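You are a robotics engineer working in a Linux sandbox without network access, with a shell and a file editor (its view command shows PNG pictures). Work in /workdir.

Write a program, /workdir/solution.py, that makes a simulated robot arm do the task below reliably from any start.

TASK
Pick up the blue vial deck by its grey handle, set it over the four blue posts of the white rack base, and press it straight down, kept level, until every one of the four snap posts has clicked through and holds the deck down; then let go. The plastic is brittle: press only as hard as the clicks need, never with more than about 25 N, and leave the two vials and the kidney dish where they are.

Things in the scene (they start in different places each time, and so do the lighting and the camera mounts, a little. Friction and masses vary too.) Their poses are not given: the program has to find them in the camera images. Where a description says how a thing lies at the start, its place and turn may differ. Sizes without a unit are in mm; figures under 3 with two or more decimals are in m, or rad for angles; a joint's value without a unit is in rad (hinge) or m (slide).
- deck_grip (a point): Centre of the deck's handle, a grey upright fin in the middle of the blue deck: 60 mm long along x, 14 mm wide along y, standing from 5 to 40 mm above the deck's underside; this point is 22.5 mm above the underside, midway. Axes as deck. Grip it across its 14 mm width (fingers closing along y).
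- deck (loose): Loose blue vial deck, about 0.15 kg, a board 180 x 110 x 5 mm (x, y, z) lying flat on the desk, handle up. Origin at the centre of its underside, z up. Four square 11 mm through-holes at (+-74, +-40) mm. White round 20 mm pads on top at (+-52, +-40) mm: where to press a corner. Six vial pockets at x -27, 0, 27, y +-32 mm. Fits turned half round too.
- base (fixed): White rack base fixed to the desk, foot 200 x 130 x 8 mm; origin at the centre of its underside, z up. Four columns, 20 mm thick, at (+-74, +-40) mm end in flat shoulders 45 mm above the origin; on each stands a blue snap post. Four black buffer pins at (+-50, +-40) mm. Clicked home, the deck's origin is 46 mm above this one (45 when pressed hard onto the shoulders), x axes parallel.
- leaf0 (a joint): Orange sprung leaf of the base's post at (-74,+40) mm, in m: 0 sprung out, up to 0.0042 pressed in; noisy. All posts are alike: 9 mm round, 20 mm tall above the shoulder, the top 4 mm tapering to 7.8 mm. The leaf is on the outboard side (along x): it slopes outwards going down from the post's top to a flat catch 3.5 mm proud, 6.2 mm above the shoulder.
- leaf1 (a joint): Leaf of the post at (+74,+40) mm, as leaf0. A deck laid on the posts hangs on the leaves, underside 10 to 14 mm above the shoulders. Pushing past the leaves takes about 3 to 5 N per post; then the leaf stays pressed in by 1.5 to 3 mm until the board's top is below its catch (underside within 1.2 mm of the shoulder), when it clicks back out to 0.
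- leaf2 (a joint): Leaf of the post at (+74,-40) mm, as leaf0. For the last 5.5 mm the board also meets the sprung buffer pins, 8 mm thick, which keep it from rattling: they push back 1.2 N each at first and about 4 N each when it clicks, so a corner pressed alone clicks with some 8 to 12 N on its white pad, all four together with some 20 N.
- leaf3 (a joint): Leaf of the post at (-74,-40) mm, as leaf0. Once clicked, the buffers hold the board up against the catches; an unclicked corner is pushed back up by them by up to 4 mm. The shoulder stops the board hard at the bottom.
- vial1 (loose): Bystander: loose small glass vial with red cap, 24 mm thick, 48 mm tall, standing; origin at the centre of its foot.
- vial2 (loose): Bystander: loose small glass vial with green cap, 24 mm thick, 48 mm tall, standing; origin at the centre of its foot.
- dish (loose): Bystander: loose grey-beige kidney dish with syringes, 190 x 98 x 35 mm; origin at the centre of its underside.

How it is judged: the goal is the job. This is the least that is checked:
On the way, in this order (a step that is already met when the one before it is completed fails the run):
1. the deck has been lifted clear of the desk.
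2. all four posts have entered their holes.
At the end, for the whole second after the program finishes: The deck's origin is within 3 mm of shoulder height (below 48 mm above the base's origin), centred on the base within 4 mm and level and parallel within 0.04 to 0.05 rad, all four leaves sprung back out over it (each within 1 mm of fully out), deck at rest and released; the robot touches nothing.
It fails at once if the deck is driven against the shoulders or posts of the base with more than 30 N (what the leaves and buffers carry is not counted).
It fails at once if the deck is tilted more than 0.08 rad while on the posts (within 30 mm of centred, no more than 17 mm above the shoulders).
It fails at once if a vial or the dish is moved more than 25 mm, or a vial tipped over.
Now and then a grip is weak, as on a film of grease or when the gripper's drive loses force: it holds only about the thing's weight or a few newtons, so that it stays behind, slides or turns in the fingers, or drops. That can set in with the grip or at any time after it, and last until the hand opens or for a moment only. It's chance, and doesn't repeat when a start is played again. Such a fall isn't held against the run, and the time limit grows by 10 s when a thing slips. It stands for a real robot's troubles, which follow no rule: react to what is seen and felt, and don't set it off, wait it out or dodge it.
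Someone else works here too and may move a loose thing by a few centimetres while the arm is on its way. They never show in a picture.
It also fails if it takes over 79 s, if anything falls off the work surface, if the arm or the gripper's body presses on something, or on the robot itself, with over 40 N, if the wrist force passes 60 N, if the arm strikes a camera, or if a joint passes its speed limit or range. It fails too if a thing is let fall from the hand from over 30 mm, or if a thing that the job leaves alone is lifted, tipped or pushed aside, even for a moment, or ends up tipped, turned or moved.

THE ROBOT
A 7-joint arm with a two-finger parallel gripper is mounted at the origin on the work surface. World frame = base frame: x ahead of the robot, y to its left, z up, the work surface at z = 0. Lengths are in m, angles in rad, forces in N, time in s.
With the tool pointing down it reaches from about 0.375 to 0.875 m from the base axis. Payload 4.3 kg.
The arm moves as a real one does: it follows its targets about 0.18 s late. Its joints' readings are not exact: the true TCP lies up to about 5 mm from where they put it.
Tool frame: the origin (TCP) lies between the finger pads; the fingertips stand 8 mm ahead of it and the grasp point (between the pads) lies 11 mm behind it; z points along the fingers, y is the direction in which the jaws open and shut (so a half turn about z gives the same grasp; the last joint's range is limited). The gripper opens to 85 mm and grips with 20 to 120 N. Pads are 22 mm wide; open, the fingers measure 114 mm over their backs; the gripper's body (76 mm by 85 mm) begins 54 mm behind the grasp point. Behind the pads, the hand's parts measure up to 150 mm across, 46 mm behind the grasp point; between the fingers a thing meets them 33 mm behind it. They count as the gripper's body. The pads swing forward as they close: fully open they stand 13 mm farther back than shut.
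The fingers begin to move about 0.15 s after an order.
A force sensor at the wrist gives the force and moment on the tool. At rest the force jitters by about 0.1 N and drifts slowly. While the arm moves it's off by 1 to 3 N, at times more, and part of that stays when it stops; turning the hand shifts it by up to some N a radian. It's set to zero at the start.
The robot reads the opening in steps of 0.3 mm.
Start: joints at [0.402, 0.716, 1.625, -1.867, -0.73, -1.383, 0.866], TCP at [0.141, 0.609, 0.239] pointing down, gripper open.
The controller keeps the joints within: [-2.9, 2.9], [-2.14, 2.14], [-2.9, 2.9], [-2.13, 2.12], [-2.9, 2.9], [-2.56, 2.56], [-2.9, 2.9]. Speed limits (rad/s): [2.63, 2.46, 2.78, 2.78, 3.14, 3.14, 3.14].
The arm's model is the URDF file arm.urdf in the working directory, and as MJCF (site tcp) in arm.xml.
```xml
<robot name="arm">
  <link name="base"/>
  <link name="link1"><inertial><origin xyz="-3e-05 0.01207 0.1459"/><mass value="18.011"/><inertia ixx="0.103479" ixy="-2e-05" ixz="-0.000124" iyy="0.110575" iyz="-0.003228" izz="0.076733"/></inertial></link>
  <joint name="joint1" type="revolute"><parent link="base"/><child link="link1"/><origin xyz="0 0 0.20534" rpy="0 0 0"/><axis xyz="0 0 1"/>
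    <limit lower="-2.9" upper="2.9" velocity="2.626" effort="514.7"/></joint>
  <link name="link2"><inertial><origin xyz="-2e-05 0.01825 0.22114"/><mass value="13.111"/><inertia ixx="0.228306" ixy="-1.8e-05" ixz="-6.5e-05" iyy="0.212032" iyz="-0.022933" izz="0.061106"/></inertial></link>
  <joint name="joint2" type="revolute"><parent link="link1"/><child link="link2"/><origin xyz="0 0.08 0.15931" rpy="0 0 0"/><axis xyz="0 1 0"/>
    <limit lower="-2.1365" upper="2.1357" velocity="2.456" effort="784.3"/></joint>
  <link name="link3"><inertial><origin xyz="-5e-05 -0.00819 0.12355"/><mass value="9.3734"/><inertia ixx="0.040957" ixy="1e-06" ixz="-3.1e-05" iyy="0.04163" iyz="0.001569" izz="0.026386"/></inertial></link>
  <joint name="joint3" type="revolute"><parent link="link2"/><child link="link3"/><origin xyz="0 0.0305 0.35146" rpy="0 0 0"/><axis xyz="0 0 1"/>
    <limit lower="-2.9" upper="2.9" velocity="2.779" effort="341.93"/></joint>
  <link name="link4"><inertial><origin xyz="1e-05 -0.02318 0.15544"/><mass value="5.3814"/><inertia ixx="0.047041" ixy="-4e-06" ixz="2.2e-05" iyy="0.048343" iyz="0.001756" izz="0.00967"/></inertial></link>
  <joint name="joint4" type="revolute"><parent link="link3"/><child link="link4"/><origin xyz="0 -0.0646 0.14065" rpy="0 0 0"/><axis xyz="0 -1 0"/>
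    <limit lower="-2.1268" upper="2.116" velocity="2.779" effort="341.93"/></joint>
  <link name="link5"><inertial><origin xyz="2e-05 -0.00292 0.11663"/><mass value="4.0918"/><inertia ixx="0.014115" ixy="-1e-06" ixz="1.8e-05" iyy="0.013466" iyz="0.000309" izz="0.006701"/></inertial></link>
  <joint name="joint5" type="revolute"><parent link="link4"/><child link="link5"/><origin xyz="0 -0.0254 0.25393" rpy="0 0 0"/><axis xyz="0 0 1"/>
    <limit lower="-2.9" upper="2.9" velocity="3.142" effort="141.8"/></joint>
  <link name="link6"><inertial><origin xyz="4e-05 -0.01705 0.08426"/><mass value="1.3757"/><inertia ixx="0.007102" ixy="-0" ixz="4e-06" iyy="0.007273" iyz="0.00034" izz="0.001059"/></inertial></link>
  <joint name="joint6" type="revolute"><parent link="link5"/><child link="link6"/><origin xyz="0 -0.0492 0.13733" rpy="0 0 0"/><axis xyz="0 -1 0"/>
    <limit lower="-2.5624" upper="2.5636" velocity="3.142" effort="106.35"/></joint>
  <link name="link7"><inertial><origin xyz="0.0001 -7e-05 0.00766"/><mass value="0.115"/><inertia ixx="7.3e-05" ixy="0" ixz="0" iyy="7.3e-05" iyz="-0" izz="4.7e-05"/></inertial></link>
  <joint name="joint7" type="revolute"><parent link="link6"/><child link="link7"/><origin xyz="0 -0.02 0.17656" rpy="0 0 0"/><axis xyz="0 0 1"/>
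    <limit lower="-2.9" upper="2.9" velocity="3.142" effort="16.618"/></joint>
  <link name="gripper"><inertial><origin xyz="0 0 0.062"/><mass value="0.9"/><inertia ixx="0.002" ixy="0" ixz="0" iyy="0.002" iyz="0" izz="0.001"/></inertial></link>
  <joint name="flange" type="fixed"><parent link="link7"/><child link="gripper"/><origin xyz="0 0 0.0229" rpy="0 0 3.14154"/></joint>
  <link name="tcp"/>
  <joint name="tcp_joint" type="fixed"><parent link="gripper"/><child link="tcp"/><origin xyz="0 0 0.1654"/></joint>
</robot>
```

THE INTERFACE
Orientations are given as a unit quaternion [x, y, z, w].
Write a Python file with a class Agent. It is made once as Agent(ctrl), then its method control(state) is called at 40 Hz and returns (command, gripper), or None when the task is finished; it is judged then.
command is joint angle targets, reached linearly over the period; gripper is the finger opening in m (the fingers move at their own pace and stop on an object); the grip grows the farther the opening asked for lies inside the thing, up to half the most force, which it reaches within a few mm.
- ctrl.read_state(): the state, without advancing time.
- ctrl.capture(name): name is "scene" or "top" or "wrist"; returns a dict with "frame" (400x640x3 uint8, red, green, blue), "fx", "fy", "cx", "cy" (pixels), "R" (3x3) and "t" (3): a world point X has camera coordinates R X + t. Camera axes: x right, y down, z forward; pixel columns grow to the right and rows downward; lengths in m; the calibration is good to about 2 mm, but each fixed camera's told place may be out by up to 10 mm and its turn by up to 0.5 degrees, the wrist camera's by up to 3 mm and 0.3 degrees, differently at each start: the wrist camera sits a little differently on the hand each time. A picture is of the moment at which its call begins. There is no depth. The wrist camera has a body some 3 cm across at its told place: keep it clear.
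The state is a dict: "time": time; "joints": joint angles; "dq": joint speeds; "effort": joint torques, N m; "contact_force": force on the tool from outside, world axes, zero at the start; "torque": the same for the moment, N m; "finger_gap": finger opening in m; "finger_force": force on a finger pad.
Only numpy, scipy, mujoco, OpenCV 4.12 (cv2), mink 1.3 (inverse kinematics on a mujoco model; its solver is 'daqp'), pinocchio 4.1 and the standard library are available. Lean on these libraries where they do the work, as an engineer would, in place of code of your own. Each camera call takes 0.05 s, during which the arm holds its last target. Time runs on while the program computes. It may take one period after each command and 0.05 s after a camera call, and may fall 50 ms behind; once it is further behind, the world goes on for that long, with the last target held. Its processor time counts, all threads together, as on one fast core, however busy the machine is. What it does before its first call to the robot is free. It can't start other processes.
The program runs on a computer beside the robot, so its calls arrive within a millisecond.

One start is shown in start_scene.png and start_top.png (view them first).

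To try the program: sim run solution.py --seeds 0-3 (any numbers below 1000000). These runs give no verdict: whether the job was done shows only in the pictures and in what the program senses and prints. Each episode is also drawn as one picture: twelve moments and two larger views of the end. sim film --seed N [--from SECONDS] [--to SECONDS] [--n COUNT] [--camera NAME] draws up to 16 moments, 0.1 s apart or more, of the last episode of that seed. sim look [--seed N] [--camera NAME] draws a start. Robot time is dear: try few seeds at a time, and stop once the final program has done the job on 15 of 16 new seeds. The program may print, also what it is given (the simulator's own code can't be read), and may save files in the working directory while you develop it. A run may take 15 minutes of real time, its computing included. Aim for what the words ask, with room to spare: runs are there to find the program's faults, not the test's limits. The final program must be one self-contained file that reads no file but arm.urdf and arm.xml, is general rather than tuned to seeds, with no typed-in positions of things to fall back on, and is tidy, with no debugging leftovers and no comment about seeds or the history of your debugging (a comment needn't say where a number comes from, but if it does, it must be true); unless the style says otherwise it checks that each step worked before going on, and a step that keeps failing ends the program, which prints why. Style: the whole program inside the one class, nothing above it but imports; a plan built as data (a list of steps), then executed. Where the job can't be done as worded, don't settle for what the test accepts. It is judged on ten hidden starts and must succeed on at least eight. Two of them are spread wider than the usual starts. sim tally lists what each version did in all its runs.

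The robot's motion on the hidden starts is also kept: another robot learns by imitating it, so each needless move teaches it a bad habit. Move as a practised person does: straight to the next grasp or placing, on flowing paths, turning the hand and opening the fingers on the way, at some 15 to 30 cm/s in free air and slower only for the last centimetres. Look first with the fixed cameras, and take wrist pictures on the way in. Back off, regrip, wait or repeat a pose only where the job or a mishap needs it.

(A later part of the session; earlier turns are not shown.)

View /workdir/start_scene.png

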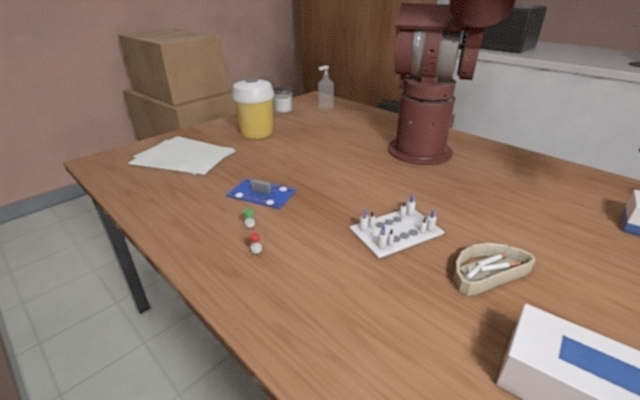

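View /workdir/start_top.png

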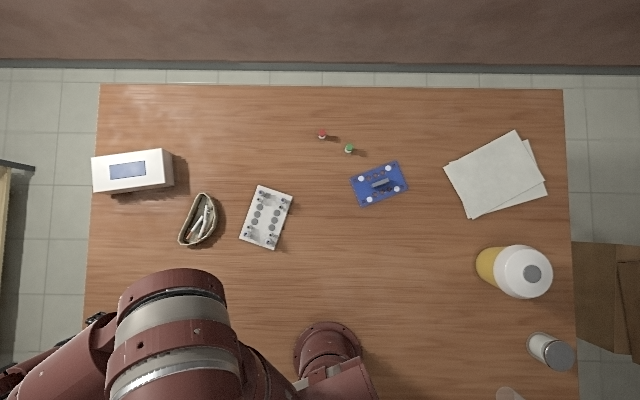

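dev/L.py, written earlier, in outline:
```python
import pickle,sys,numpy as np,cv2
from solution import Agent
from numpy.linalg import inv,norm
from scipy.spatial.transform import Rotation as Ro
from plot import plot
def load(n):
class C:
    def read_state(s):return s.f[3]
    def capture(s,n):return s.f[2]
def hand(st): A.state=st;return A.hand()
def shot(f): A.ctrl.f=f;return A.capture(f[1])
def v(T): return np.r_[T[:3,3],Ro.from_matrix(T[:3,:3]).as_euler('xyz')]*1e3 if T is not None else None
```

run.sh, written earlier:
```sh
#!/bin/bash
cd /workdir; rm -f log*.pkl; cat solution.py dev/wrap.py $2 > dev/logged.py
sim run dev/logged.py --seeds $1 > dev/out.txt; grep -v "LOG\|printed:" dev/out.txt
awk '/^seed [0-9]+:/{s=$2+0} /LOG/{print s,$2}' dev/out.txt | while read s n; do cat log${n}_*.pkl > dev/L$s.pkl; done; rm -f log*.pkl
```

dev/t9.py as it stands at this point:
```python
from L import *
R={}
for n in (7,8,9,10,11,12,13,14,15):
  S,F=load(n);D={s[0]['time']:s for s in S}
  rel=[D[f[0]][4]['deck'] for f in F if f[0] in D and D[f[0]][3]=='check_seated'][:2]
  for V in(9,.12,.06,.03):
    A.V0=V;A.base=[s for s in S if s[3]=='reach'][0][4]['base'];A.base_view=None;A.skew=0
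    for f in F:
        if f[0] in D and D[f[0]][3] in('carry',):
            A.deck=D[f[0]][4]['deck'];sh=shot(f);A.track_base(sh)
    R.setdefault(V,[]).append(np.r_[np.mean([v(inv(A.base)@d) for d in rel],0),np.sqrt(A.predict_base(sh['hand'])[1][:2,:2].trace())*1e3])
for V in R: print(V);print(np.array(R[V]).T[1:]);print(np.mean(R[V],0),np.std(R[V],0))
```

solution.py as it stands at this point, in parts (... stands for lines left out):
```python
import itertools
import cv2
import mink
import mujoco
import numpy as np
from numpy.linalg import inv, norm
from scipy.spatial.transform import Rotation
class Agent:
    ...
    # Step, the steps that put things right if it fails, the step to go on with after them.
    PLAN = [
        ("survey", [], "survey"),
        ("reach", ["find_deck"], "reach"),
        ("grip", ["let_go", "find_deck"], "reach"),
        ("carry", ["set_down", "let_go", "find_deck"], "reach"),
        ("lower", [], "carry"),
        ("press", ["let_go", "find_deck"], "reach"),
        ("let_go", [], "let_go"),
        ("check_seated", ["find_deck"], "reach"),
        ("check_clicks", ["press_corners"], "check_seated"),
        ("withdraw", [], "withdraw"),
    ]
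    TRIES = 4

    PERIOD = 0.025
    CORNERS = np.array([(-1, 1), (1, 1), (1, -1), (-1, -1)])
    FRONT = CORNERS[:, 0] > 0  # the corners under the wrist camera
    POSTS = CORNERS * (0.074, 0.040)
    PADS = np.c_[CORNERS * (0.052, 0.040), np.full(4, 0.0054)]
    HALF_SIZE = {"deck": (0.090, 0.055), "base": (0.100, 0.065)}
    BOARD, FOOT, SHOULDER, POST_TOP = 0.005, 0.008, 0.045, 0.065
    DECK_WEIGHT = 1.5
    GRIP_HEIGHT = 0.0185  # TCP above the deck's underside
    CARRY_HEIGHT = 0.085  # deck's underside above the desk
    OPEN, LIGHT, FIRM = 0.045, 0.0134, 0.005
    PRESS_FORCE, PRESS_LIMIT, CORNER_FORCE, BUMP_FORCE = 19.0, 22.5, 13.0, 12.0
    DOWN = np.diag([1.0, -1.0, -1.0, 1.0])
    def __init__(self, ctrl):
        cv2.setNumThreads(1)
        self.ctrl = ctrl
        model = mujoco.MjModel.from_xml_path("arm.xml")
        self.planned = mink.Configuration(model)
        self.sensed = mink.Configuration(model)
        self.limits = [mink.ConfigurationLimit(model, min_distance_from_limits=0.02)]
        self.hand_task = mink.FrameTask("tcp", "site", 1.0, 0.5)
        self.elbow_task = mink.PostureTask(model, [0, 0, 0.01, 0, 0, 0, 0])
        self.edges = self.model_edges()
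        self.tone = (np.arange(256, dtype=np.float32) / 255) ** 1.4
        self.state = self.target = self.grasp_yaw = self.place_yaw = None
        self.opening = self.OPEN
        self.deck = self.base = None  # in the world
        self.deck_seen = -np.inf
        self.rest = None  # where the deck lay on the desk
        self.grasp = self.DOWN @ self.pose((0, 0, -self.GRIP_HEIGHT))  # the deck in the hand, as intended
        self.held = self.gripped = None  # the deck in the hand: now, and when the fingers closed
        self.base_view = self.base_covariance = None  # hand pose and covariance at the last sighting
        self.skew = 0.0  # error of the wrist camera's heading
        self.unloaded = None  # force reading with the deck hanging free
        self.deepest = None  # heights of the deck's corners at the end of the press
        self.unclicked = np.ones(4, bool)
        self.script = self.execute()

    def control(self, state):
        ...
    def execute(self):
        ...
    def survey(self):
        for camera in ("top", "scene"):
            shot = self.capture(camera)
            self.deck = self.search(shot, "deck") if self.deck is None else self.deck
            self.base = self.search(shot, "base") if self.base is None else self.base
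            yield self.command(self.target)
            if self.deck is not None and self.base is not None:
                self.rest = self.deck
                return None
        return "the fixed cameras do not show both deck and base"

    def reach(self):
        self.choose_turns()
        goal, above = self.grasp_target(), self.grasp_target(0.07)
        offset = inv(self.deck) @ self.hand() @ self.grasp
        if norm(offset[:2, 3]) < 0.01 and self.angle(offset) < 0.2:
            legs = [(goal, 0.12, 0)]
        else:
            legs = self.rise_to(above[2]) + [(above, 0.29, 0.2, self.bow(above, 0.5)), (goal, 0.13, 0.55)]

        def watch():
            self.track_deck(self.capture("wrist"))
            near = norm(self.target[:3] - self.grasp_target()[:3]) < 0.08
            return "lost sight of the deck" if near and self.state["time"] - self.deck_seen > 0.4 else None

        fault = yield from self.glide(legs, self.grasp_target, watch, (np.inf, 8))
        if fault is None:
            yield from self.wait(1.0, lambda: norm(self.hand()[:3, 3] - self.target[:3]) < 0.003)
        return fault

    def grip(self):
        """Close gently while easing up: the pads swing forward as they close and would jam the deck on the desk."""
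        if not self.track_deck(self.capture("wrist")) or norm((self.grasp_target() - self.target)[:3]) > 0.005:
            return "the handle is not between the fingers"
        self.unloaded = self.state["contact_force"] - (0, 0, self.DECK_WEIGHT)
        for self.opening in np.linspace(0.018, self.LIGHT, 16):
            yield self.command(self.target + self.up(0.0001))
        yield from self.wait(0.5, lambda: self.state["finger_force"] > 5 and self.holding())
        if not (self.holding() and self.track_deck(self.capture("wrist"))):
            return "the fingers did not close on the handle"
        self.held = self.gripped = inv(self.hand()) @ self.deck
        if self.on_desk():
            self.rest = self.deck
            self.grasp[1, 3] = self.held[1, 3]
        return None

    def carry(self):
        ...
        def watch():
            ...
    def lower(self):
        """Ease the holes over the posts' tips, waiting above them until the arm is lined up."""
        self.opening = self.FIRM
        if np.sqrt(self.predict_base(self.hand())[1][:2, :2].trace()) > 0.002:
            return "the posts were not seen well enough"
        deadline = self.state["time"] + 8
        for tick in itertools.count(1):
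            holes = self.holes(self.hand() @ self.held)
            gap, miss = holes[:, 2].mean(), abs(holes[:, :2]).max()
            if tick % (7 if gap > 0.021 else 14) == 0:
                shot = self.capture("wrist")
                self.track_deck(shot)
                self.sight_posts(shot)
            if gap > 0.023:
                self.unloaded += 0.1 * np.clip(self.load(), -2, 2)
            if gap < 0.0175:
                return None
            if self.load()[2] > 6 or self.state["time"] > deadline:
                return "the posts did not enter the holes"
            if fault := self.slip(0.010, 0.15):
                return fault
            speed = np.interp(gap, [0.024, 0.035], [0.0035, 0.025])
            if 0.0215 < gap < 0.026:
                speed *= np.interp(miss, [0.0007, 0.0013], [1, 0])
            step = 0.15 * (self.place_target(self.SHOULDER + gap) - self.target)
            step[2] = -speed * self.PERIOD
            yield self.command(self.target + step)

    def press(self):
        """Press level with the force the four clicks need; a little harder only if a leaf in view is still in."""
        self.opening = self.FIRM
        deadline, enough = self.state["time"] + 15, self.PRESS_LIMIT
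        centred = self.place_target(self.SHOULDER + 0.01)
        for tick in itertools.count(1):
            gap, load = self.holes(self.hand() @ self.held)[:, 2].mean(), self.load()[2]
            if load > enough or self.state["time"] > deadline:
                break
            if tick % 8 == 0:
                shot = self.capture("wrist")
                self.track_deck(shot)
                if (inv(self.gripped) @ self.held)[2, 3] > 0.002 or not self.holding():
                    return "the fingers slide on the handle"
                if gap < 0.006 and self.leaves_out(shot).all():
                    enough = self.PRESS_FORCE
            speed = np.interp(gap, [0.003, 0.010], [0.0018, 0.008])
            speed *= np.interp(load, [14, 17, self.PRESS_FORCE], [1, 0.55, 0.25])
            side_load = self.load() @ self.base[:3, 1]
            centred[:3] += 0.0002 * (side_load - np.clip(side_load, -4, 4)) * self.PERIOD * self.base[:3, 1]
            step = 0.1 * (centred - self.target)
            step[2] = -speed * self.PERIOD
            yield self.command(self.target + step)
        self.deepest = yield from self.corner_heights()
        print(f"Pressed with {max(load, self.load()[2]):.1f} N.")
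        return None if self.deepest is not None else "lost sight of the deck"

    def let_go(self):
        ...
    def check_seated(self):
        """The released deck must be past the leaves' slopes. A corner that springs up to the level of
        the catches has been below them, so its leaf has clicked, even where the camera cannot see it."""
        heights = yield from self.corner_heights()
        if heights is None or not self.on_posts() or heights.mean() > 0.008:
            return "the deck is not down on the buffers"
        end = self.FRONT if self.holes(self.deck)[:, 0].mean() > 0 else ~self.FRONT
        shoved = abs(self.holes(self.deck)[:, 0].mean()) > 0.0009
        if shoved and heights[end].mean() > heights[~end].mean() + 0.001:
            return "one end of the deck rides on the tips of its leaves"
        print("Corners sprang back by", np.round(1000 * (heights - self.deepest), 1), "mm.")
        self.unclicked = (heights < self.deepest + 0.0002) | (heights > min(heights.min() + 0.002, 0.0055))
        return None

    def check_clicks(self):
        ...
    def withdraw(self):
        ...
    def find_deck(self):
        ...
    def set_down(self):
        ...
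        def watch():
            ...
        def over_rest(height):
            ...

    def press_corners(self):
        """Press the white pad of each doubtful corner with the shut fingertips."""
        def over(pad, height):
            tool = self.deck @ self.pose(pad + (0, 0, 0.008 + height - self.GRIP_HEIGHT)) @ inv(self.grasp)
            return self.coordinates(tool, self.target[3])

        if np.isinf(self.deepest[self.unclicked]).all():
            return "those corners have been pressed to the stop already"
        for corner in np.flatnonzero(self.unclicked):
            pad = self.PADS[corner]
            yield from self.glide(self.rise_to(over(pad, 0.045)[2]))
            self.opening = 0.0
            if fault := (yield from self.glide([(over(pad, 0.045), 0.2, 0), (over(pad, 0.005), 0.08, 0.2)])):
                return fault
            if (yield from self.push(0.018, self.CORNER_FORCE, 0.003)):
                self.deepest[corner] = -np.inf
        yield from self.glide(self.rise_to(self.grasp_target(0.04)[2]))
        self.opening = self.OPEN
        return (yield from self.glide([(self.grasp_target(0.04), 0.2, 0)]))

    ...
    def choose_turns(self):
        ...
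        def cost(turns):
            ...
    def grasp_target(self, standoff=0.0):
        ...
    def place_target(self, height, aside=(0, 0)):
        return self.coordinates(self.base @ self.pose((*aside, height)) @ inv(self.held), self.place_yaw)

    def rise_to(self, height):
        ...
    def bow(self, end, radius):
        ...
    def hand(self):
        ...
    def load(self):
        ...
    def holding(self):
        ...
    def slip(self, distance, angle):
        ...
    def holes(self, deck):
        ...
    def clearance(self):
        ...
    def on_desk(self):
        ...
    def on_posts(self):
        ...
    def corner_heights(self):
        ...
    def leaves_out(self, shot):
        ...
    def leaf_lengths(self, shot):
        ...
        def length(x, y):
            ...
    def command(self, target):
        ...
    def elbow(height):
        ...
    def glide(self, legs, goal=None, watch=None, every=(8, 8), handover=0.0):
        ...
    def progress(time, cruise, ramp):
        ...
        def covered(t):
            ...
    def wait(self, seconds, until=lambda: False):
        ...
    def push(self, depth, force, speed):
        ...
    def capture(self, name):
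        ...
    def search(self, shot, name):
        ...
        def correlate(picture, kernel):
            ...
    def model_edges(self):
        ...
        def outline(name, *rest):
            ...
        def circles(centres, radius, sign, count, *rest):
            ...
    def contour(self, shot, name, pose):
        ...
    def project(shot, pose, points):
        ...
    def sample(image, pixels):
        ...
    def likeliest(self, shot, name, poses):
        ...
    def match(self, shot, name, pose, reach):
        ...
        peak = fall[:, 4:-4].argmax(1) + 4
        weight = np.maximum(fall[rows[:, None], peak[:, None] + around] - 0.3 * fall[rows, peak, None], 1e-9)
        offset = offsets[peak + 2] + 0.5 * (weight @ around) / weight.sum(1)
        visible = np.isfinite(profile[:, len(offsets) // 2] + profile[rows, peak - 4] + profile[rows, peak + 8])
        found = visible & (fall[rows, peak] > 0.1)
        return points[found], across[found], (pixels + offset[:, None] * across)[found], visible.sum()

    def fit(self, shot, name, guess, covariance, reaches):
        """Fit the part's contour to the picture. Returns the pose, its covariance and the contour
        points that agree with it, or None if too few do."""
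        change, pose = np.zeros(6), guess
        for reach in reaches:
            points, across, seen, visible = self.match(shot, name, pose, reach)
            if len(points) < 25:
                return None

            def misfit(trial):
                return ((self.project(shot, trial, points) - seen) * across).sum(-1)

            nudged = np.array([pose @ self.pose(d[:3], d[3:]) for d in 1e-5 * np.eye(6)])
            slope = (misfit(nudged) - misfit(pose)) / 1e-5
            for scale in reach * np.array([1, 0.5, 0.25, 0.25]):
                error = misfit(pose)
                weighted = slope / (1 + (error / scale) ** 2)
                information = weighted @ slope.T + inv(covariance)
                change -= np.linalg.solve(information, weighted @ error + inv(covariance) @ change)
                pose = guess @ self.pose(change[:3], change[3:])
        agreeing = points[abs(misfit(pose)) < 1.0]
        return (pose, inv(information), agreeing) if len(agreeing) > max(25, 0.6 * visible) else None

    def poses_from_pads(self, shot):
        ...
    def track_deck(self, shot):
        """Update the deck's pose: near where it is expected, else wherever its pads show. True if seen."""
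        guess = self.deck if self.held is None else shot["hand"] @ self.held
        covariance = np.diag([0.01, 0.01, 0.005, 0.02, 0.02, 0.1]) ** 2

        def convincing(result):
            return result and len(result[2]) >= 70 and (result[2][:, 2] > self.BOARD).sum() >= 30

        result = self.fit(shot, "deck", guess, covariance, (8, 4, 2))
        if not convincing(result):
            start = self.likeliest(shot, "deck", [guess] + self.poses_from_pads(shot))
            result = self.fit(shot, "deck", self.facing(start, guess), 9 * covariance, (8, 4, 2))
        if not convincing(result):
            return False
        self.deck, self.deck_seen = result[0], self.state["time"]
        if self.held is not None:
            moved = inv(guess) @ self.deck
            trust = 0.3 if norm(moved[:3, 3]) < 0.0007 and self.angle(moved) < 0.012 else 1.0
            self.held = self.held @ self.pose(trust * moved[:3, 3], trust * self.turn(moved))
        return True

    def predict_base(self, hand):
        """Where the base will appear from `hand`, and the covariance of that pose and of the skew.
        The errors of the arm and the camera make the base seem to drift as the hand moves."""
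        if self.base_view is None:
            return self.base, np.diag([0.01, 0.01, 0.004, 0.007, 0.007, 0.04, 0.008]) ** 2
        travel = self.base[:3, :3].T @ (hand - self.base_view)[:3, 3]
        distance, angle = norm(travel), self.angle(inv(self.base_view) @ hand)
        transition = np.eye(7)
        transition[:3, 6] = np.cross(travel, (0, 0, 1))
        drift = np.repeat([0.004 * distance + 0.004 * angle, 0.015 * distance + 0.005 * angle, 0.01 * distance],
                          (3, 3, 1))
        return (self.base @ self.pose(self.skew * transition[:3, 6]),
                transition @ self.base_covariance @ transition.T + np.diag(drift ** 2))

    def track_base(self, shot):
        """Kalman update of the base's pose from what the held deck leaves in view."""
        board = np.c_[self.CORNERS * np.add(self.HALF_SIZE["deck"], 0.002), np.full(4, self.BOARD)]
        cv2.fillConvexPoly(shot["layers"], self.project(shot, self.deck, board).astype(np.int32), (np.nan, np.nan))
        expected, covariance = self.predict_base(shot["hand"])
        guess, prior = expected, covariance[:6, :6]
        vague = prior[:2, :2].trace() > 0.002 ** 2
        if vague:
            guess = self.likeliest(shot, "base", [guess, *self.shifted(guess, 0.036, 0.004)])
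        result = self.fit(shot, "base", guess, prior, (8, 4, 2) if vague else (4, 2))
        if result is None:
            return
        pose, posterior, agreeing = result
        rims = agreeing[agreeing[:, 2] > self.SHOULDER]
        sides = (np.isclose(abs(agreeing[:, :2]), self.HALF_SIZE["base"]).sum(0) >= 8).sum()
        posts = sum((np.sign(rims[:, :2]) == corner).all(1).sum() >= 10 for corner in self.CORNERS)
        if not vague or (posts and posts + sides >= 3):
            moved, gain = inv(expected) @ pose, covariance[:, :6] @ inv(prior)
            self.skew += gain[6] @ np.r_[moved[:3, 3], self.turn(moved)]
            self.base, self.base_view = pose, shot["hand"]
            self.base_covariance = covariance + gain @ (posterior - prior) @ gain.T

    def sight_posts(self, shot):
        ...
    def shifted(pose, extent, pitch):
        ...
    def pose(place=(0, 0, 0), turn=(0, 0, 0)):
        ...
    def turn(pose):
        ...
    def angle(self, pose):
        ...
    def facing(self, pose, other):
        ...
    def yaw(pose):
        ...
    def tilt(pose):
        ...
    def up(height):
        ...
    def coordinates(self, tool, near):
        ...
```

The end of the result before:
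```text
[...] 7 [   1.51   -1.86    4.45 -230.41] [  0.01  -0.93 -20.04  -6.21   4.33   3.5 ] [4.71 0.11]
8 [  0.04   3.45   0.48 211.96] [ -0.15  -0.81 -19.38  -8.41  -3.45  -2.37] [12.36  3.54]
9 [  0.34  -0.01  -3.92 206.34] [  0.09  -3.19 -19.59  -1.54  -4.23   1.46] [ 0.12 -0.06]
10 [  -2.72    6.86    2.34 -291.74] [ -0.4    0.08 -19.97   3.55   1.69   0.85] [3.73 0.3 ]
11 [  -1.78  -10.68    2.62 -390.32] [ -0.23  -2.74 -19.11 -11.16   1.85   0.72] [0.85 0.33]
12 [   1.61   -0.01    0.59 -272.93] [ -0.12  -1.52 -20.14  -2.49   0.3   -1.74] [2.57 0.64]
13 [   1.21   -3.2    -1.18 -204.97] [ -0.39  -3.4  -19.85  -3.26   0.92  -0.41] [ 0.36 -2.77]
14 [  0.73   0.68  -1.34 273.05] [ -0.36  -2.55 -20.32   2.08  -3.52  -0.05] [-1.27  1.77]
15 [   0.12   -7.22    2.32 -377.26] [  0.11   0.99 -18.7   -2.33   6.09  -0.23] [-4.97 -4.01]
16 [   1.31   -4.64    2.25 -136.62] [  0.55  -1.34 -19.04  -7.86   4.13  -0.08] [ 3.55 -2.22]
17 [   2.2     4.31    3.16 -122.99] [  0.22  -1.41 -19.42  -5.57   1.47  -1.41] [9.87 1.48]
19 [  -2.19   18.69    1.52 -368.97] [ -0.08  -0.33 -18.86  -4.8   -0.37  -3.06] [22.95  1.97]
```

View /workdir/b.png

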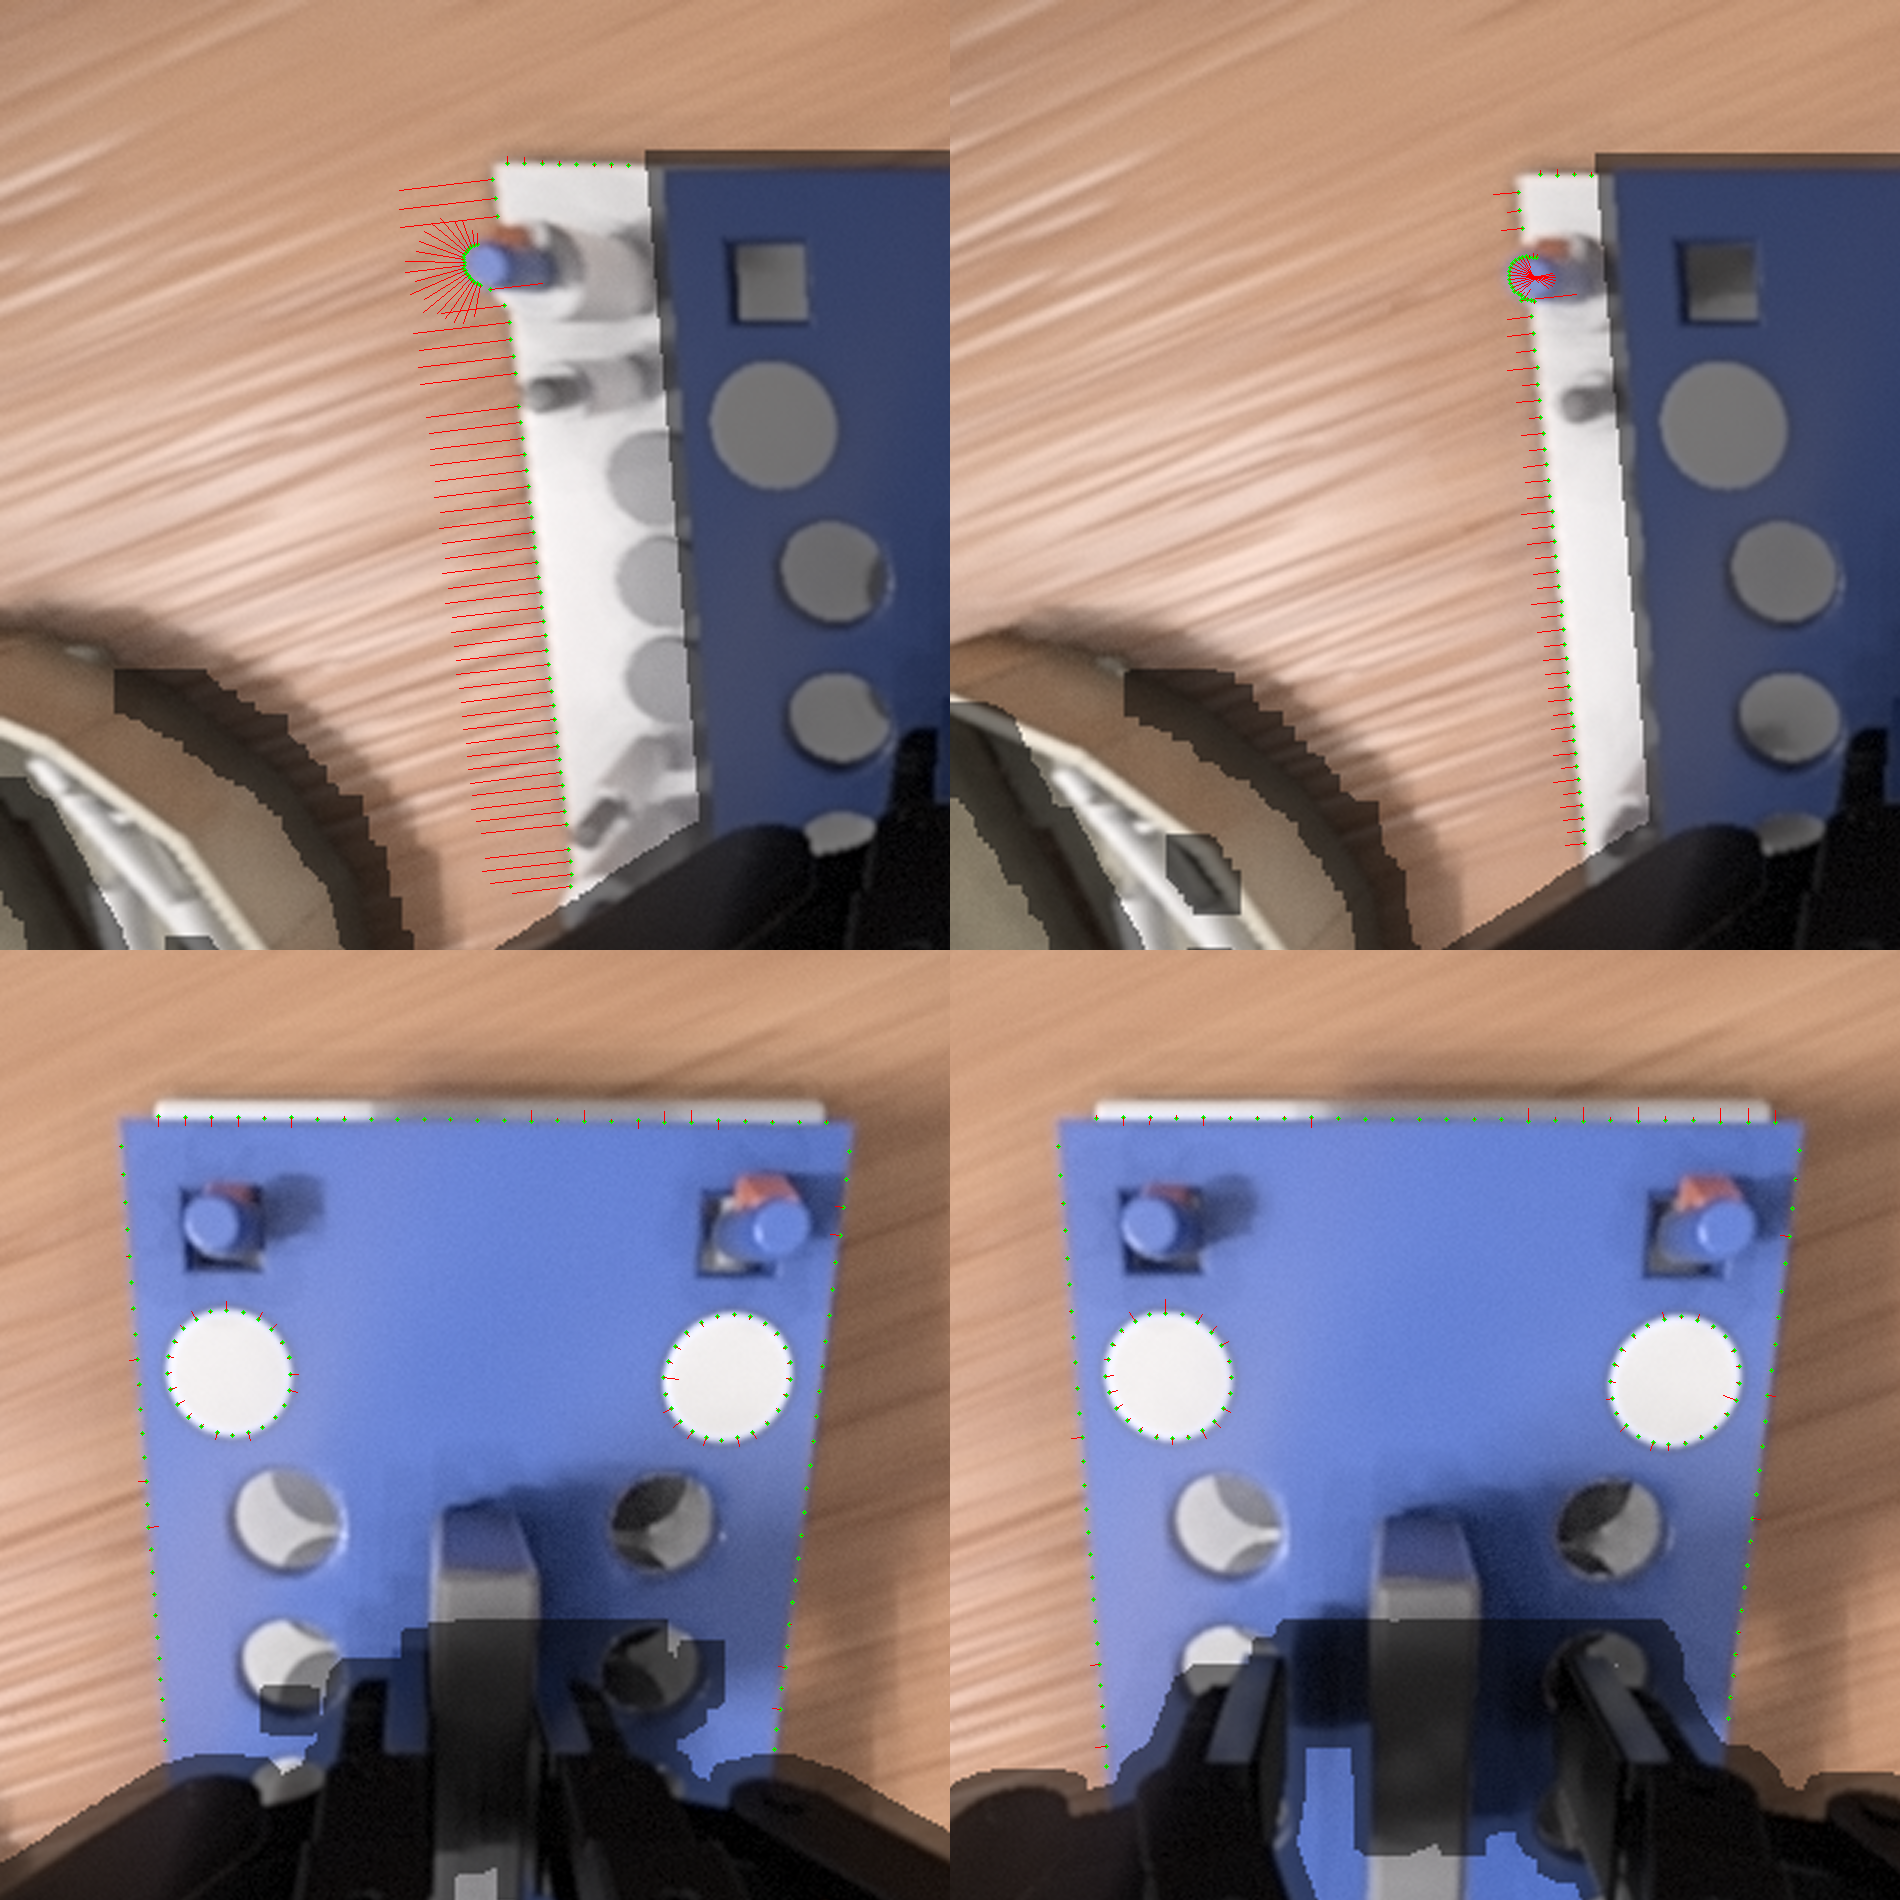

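```bash
cd /workdir; python3 - <<'E'
exec(open('dev/ed.py').read())
rep('''        return self.coordinates(self.base @ self.pose((*aside, height)) @ inv(self.held), self.place_yaw)''',
'''        """The hand's target for the deck at a height over the base. The pads square the deck about
        its long axis better than the camera can measure, so the hand is not rolled."""
        roll = self.turn(self.DOWN @ self.held)[0]
        tool = self.base @ self.pose((*aside, height), (roll, 0, 0)) @ inv(self.held)
        return self.coordinates(tool, self.place_yaw)''')
rep("[0.01, 0.01, 0.004, 0.007, 0.007, 0.04, 0.008]","[0.01, 0.01, 0.003, 0.001, 0.004, 0.04, 0.008]")
between("        drift = np.repeat","        return (self.base @ self.pose(self.skew",'''        drift = 0.001 * (distance * np.array([10, 12, 4, 0, 15, 15, 10]) + angle * np.array([4, 4, 2, 0, 5, 5, 0]))
''')
rep("(8, 4, 2) if vague else (4, 2))","(8, 4, 2))")
s=s.replace(", (8, 4, 2))",")");rep("covariance, reaches):","covariance):");rep("for reach in reaches:","for reach in (8, 4, 2):")
rep('("press", ["let_go", "find_deck"], "reach")','("press", ["let_go"], "grip")')
rep('("check_seated", ["find_deck"], "reach")','("check_seated", [], "grip")')
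rep("heights.min() + 0.002,","heights.min() + 0.0025,")
rep("[2, 3] > 0.002 or","[2, 3] > 0.0025 or")
rep("self.target)[:3]) > 0.005:","self.target)[:3]) > 0.007:")
rep("self.up(0.0001))","self.up(0.0001 * self.on_desk()))")
rep("np.isinf(self.deepest[self.unclicked]).all()","self.pressed[self.unclicked].all()")
rep('''            if (yield from self.push(0.018, self.CORNER_FORCE, 0.003)):
                self.deepest[corner] = -np.inf
''','''            self.pressed[corner] = yield from self.push(0.018, self.CORNER_FORCE, 0.003)
''')
rep('''        self.unclicked = np.ones(4, bool)
''','''        self.unclicked = self.pressed = None  # corners in doubt, and those pressed singly
''')
rep('''        self.deepest = yield from self.corner_heights()
''','''        self.deepest = yield from self.corner_heights()
        self.unclicked, self.pressed = np.ones(4, bool), np.zeros(4, bool)
''')
between('        print("Corners','        return None\n\n    def check_clicks','''        if not self.pressed.any():
            print("The corners sprang back by", np.round(1000 * (heights - self.deepest), 1), "mm.")
            self.unclicked = heights < self.deepest + 0.0002
        self.unclicked = (self.unclicked & ~self.pressed) | (heights > min(heights.min() + 0.0025, 0.0055))
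''')
between('        if norm(offset[:2, 3]) < 0.01','        fault = yield from self.glide(legs, self.grasp_target','''        speed, overlap, tilt = *((0.13, 0.55) if self.on_desk() else (0.04, 0.1)), self.tilt(self.deck)
        if norm(offset[:2, 3]) < 0.01 and self.angle(offset) < 0.2:
            legs = [(goal, speed, 0)]
        else:
            clear = above[2] if self.on_desk() else above[2] + 0.03 * tilt
            legs = self.rise_to(clear) + [(above, 0.29, 0.2, self.bow(above, 0.5)), (goal, speed, overlap)]

        def watch():
            self.track_deck(self.capture("wrist"))
            if abs(self.tilt(self.deck) - tilt) > 0.15 or abs(self.grasp_target()[2] - goal[2]) > 0.03:
                return "the deck does not lie as expected"
            near = norm(self.target[:3] - self.grasp_target()[:3]) < 0.08
            return "lost sight of the deck" if near and self.state["time"] - self.deck_seen > 0.4 else None

''')
rep("speed, overlap, tilt = *((0.13, 0.55) if self.on_desk() else (0.04, 0.1)), self.tilt(self.deck)","speed, overlap = (0.13, 0.55) if self.on_desk() else (0.04, 0.1)\n        tilt = self.tilt(self.deck)")
rep('''            self.track_deck(self.capture("wrist"))
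            return "the deck is down" if self.on_desk() or not self.holding() else None''','''            seen = self.track_deck(self.capture("wrist"))
            return "the deck is down" if not seen or self.on_desk() or self.slip(0.03, 1.0) else None''')
rep('''            step = 0.15 * (self.place_target(self.SHOULDER + gap) - self.target)
''','''            step = 0.15 * (gap > 0.0215) * (self.place_target(self.SHOULDER + gap) - self.target)
''')
save()
E
sed -i 's/for V in(9,.12,.06,.03)/for V in(9,)/; s/13,14,15)/13,14,15,16,17,19)/' dev/t9.py; python3 dev/t9.py;  dev/run.sh 18 dev/inj_c.py; dev/run.sh 19 dev/inj_d.py; python3 dev/sum.py 18 19
```

```text
9
[[ 0.52  0.41  0.59 -0.09  0.82  0.43  0.01  0.23  0.88  0.26 -0.39  0.03]
 [45.78 47.42 46.92 48.05 46.26 46.7  47.15 46.24 47.82 46.86 47.29 48.23]
 [-3.38 -3.78 -1.49  1.55 -9.16 -5.41 -1.34 -0.43  3.34 -7.63 -2.47 15.17]
 [ 3.95  3.68  4.26 -0.16 -0.05  3.34 -4.41  0.61 -0.85 -0.83  0.56 -0.95]
 [ 0.91  3.88  2.53  1.69  2.55  1.08 -0.49 -0.2   1.02 -0.04  0.24 -1.13]
 [ 0.8   0.92  0.62  0.58  0.73  0.88  0.58  0.54  0.68  0.58  0.8   0.72]]
[ 0.41  0.31 47.06 -1.25  0.76  1.    0.7 ] [0.73 0.36 0.72 6.   2.48 1.39 0.12]
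seed 18: ran (29.57 s, 0.15 s of it while the program computed)
  peaks (forces smoothed over 0.04 s; joint_speed as a share of its limit): {'wrist_N': 18.25, 'joint_speed': 0.32}; upsets: ['deck was moved 35 mm at 2.9 s']
    INJECT 6.4
    7.0 s, carry: the deck has slipped in the fingers
    Pressed with 19.1 N.
    The corners sprang back by [1.3 1.3 1.  1.1] mm.
    The deck is clicked home.
    END 26.9 skew -6.5
    TRUTH leaf_lengths front [4.9 4.9] rear True [4.2 4.3] holes [ 0.83 -0.03  2.87] [2.6 3.  3.1 2.7]
seed 18 drawn, picture: /workdir/pics/film_23_18.png
1 run
seed 19: ran (23.52 s, 0.14 s of it while the program computed)
  peaks (forces smoothed over 0.04 s; joint_speed as a share of its limit): {'wrist_N': 20.53, 'joint_speed': 0.3}
    INJECT 12.8
    14.3 s, press: the fingers slide on the handle
    Pressed with 20.6 N.
    The corners sprang back by [1.1 1.3 1.  0.8] mm.
    The deck is clicked home.
    END 20.9 skew -1.4
    TRUTH leaf_lengths front [4.7 4.3] rear True [5.1 5.3] holes [-0.21  0.11  3.88] [3.5 4.2 4.2 3.6]
seed 19 drawn, picture: /workdir/pics/film_24_19.png
1 run
18 survey@0.0(0) reach@0.2(2) grip@4.4(0) carry@5.0(1) set_down@7.0(1) let_go@8.1(0) reach@8.3(0) grip@12.7(-1) carry@13.2(-1) lower@17.6(-1) press@20.4(18) let_go@25.6(18) check_seated@25.9(0) check_clicks@26.1(0) withdraw@26.2(1) @26.9(1)
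19 survey@0.0(0) reach@0.2(1) grip@4.9(0) carry@5.4(2) lower@9.3(-1) press@12.8(0) let_go@14.3(1) grip@14.5(0) press@15.1(19) let_go@19.6(19) check_seated@19.9(15) check_clicks@20.0(-0) withdraw@20.2(1) @20.9(1)
```

View /workdir/pics/film_23_18.png

```bash
cd /workdir; python3 - <<'E'
import sys;sys.path.insert(0,'dev')
from L import *
for n in range(7,20):
    S,F=load(n);r=[s for s in S if s[3]=='carry'][0][4];e=[s for s in S if s[3]=='check_seated'][1][4]
    print(n,'rest %.1f base %.1f true %.1f  held z %.1f'%(r['deck'][2,3]*1e3,e['base'][2,3]*1e3,e['deck'][2,3]*1e3-46.2,r['held'][2,3]*1e3))
E
sed -n 95,330p solution.py
```

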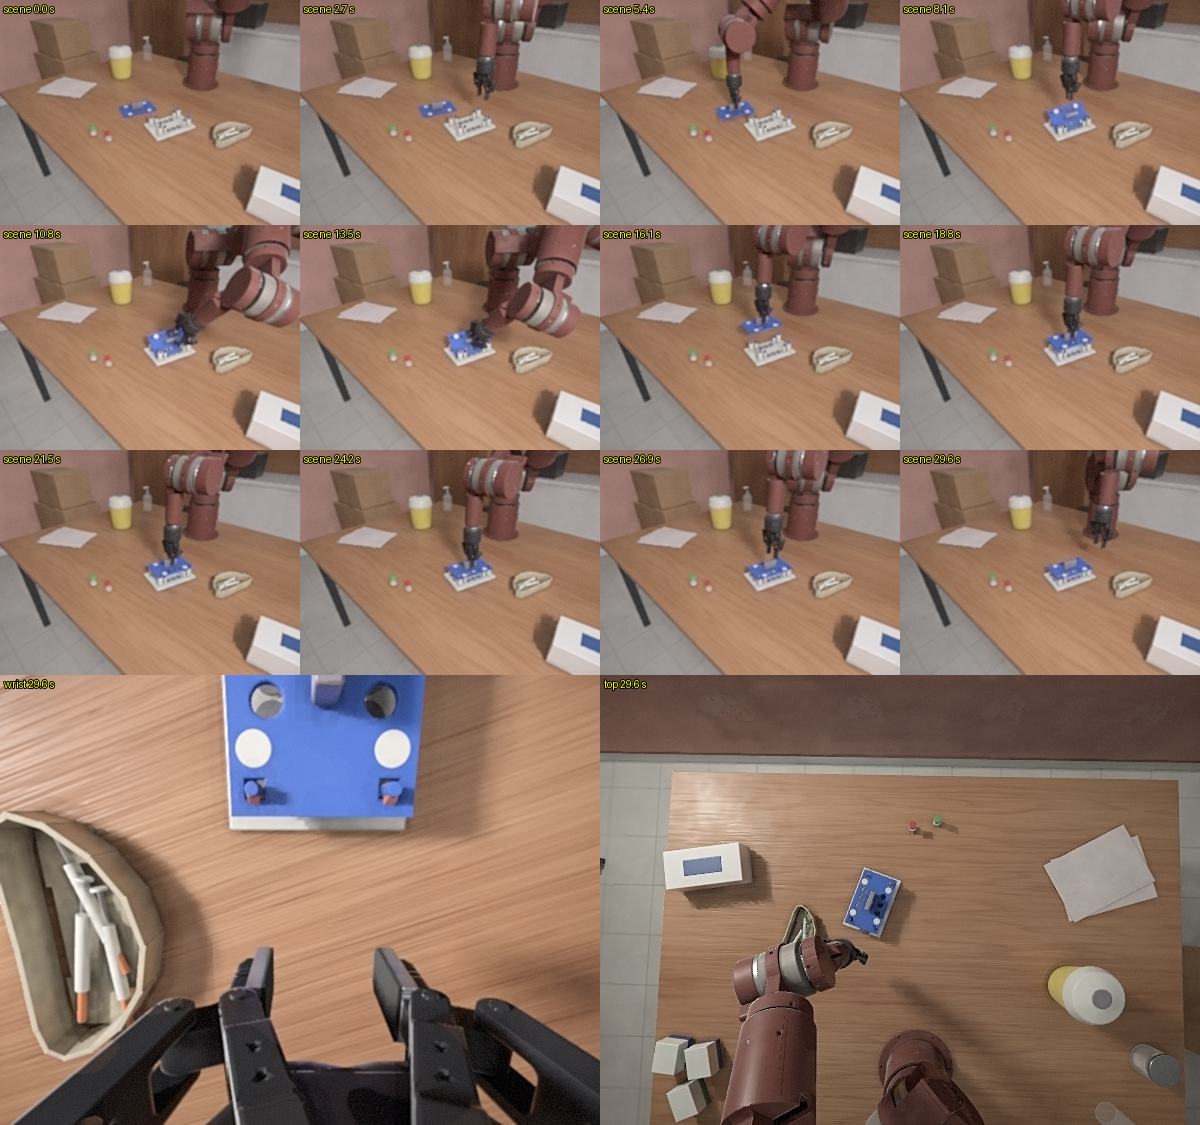

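```text
7 rest 0.8 base 1.5 true 1.1  held z 20.0
8 rest 0.9 base 0.0 true 1.1  held z 19.1
9 rest 1.0 base 0.3 true 1.0  held z 19.5
10 rest -1.1 base -2.7 true -1.3  held z 19.7
11 rest -0.6 base -1.8 true -0.9  held z 18.7
12 rest 2.2 base 1.6 true 2.2  held z 19.9
13 rest 1.7 base 1.2 true 1.7  held z 19.8
14 rest 1.0 base 0.7 true 0.8  held z 20.0
15 rest 2.2 base 0.1 true 2.1  held z 18.5
16 rest 1.8 base 1.3 true 1.8  held z 19.9
17 rest 2.2 base 2.2 true 2.2  held z 19.0
18 rest 2.4 base 1.3 true 2.2  held z 19.0
19 rest 0.3 base -1.2 true -0.5  held z 18.6
            if failures[name] == self.TRIES:
                print(f"Giving up: {name} failed {self.TRIES} times.")
                return
            for remedy in remedies:
                fault = yield from getattr(self, remedy)()
                if fault:
                    print(f"Giving up: {remedy}: {fault}.")
                    return
            index = names.index(resume)
        print("The deck is clicked home.")

    # ---- steps

    def survey(self):
        for camera in ("top", "scene"):
            shot = self.capture(camera)
            self.deck = self.search(shot, "deck") if self.deck is None else self.deck
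            self.base = self.search(shot, "base") if self.base is None else self.base
            yield self.command(self.target)
            if self.deck is not None and self.base is not None:
                self.rest = self.deck
                return None
        return "the fixed cameras do not show both deck and base"

    def reach(self):
        self.choose_turns()
        goal, above = self.grasp_target(), self.grasp_target(0.07)
        offset = inv(self.deck) @ self.hand() @ self.grasp
        speed, overlap = (0.13, 0.55) if self.on_desk() else (0.04, 0.1)
        tilt = self.tilt(self.deck)
        if norm(offset[:2, 3]) < 0.01 and self.angle(offset) < 0.2:
            legs = [(goal, speed, 0)]
        else:
            clear = above[2] if self.on_desk() else above[2] + 0.03 * tilt
            legs = self.rise_to(clear) + [(above, 0.29, 0.2, self.bow(above, 0.5)), (goal, speed, overlap)]

        def watch():
            self.track_deck(self.capture("wrist"))
            if abs(self.tilt(self.deck) - tilt) > 0.15 or abs(self.grasp_target()[2] - goal[2]) > 0.03:
                return "the deck does not lie as expected"
            near = norm(self.target[:3] - self.grasp_target()[:3]) < 0.08
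            return "lost sight of the deck" if near and self.state["time"] - self.deck_seen > 0.4 else None

        fault = yield from self.glide(legs, self.grasp_target, watch, (np.inf, 8))
        if fault is None:
            yield from self.wait(1.0, lambda: norm(self.hand()[:3, 3] - self.target[:3]) < 0.003)
        return fault

    def grip(self):
        """Close gently while easing up: the pads swing forward as they close and would jam the deck on the desk."""
        if not self.track_deck(self.capture("wrist")) or norm((self.grasp_target() - self.target)[:3]) > 0.007:
            return "the handle is not between the fingers"
        self.unloaded = self.state["contact_force"] - (0, 0, self.DECK_WEIGHT)
        for self.opening in np.linspace(0.018, self.LIGHT, 16):
            yield self.command(self.target + self.up(0.0001 * self.on_desk()))
        yield from self.wait(0.5, lambda: self.state["finger_force"] > 5 and self.holding())
        if not (self.holding() and self.track_deck(self.capture("wrist"))):
            return "the fingers did not close on the handle"
        self.held = self.gripped = inv(self.hand()) @ self.deck
        if self.on_desk():
            self.rest = self.deck
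            self.grasp[1, 3] = self.held[1, 3]
        return None

    def carry(self):
        """Come in from the base's long side, where the deck and the fingers hide the least of it."""
        if self.on_posts():
            return None
        start = self.target[2]
        legs = self.rise_to(start + self.CARRY_HEIGHT - self.clearance())
        beside = (inv(self.base) @ self.deck)[:2, 3]
        side = np.sign((inv(self.base) @ self.rest)[1, 3] if norm(beside) < 0.1 else beside[1])
        if norm(beside) < 0.1:
            legs.append((self.place_target(self.CARRY_HEIGHT, (-0.02, 0.11 * side)), 0.22, 0.2))
            legs.append((self.place_target(self.CARRY_HEIGHT), 0.12, 0.1))
        else:
            arrival = np.array([min(beside[0], -0.1 * abs(beside[1])), side * max(abs(beside[1]), 0.1)])
            near = self.place_target(self.CARRY_HEIGHT, 0.1 * arrival / norm(arrival))
            legs.append((near, 0.27, 0.4 if self.on_desk() else 0.2, self.bow(near, 0.42)))
            legs.append((self.place_target(self.CARRY_HEIGHT), 0.11, 0.75))
        legs.append((self.place_target(self.POST_TOP + 0.006), 0.025, 0.45))

        def watch():
            if self.hand()[2, 3] > start + 0.001:
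                self.opening = self.FIRM
            shot = self.capture("wrist")
            self.track_deck(shot)
            self.sight_posts(shot)
            self.track_base(shot)
            return self.slip(0.010, 0.15)

        return self.slip(0.010, 0.15) or (yield from self.glide(
            legs, lambda: self.place_target(self.POST_TOP + 0.006), watch, (10, 5), handover=0.35))

    def lower(self):
        """Ease the holes over the posts' tips, waiting above them until the arm is lined up."""
        self.opening = self.FIRM
        if np.sqrt(self.predict_base(self.hand())[1][:2, :2].trace()) > 0.002:
            return "the posts were not seen well enough"
        deadline = self.state["time"] + 8
        for tick in itertools.count(1):
            holes = self.holes(self.hand() @ self.held)
            gap, miss = holes[:, 2].mean(), abs(holes[:, :2]).max()
            if tick % (7 if gap > 0.021 else 14) == 0:
                shot = self.capture("wrist")
                self.track_deck(shot)
                self.sight_posts(shot)
            if gap > 0.023:
                self.unloaded += 0.1 * np.clip(self.load(), -2, 2)
            if gap < 0.0175:
                return None
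            if self.load()[2] > 6 or self.state["time"] > deadline:
                return "the posts did not enter the holes"
            if fault := self.slip(0.010, 0.15):
                return fault
            speed = np.interp(gap, [0.024, 0.035], [0.0035, 0.025])
            if 0.0215 < gap < 0.026:
                speed *= np.interp(miss, [0.0007, 0.0013], [1, 0])
            step = 0.15 * (gap > 0.0215) * (self.place_target(self.SHOULDER + gap) - self.target)
            step[2] = -speed * self.PERIOD
            yield self.command(self.target + step)

    def press(self):
        """Press level with the force the four clicks need; a little harder only if a leaf in view is still in."""
        self.opening = self.FIRM
        deadline, enough = self.state["time"] + 15, self.PRESS_LIMIT
        centred = self.place_target(self.SHOULDER + 0.01)
        for tick in itertools.count(1):
            gap, load = self.holes(self.hand() @ self.held)[:, 2].mean(), self.load()[2]
            if load > enough or self.state["time"] > deadline:
                break
            if tick % 8 == 0:
                shot = self.capture("wrist")
                self.track_deck(shot)
                if (inv(self.gripped) @ self.held)[2, 3] > 0.0025 or not self.holding():
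                    return "the fingers slide on the handle"
                if gap < 0.006 and self.leaves_out(shot).all():
                    enough = self.PRESS_FORCE
            speed = np.interp(gap, [0.003, 0.010], [0.0018, 0.008])
            speed *= np.interp(load, [14, 17, self.PRESS_FORCE], [1, 0.55, 0.25])
            side_load = self.load() @ self.base[:3, 1]
            centred[:3] += 0.0002 * (side_load - np.clip(side_load, -4, 4)) * self.PERIOD * self.base[:3, 1]
            step = 0.1 * (centred - self.target)
            step[2] = -speed * self.PERIOD
            yield self.command(self.target + step)
        self.deepest = yield from self.corner_heights()
        self.unclicked, self.pressed = np.ones(4, bool), np.zeros(4, bool)
        print(f"Pressed with {max(load, self.load()[2]):.1f} N.")
        return None if self.deepest is not None else "lost sight of the deck"

    def let_go(self):
        self.opening, self.held = self.OPEN, None
        opened = yield from self.wait(1.0, lambda: self.state["finger_gap"] > 0.022)
        return None if opened else "the fingers do not open"

    def check_seated(self):
        """The released deck must be past the leaves' slopes. A corner that springs up to the level of
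        the catches has been below them, so its leaf has clicked, even where the camera cannot see it."""
        heights = yield from self.corner_heights()
        if heights is None or not self.on_posts() or heights.mean() > 0.008:
            return "the deck is not down on the buffers"
        end = self.FRONT if self.holes(self.deck)[:, 0].mean() > 0 else ~self.FRONT
        shoved = abs(self.holes(self.deck)[:, 0].mean()) > 0.0009
        if shoved and heights[end].mean() > heights[~end].mean() + 0.001:
            return "one end of the deck rides on the tips of its leaves"
        if not self.pressed.any():
            print("The corners sprang back by", np.round(1000 * (heights - self.deepest), 1), "mm.")
            self.unclicked = heights < self.deepest + 0.0002
        self.unclicked = (self.unclicked & ~self.pressed) | (heights > min(heights.min() + 0.0025, 0.0055))
        return None

    def check_clicks(self):
        shot = self.capture("wrist")
        self.track_deck(shot)
        self.unclicked[self.FRONT] = ~self.leaves_out(shot)
        yield self.command(self.target)
        return f"{self.unclicked.sum()} of the posts may not have clicked" if self.unclicked.any() else None

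    def withdraw(self):
        return (yield from self.glide(self.rise_to(self.grasp_target(0.06)[2])))

    # ---- remedies

    def find_deck(self):
        """Look from where the hand is, then from higher up, then with the fixed cameras."""
        for legs in ([], self.rise_to(0.22)):
            yield from self.glide(legs)
            if self.track_deck(self.capture("wrist")):
                return None
        for camera in ("top", "scene"):
            deck = self.search(self.capture(camera), "deck")
            if deck is not None:
                self.deck = deck
                return None
        return "no camera shows the deck handle up"

    def set_down(self):
        """If the deck still hangs in the fingers, take it back to where it lay."""
        def watch():
            seen = self.track_deck(self.capture("wrist"))
            return "the deck is down" if not seen or self.on_desk() or self.slip(0.03, 1.0) else None

        def over_rest(height):
            return self.coordinates(self.rest @ self.pose((0, 0, height)) @ inv(self.held), self.target[3])

        if watch() or self.on_posts():
            return None
        self.rest = self.facing(self.rest, self.deck)
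        legs = [(over_rest(0.005), 0.15, 0.3)]
        if norm((self.deck - self.rest)[:2, 3]) > 0.02:
            legs[:0] = (self.rise_to(self.target[2] + self.CARRY_HEIGHT - self.clearance())
                        + [(over_rest(self.CARRY_HEIGHT), 0.25, 0)])
        if (yield from self.glide(legs, lambda: over_rest(0.005), watch)) is None:
            yield from self.push(0.008, 4.0, 0.008)
        return None

    def press_corners(self):
        """Press the white pad of each doubtful corner with the shut fingertips."""
        def over(pad, height):
            tool = self.deck @ self.pose(pad + (0, 0, 0.008 + height - self.GRIP_HEIGHT)) @ inv(self.grasp)
            return self.coordinates(tool, self.target[3])

        if self.pressed[self.unclicked].all():
            return "those corners have been pressed to the stop already"
        for corner in np.flatnonzero(self.unclicked):
            pad = self.PADS[corner]
            yield from self.glide(self.rise_to(over(pad, 0.045)[2]))
            self.opening = 0.0
            if fault := (yield from self.glide([(over(pad, 0.045), 0.2, 0), (over(pad, 0.005), 0.08, 0.2)])):
                return fault
            self.pressed[corner] = yield from self.push(0.018, self.CORNER_FORCE, 0.003)
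        yield from self.glide(self.rise_to(self.grasp_target(0.04)[2]))
        self.opening = self.OPEN
        return (yield from self.glide([(self.grasp_target(0.04), 0.2, 0)]))

    # ---- targets
```

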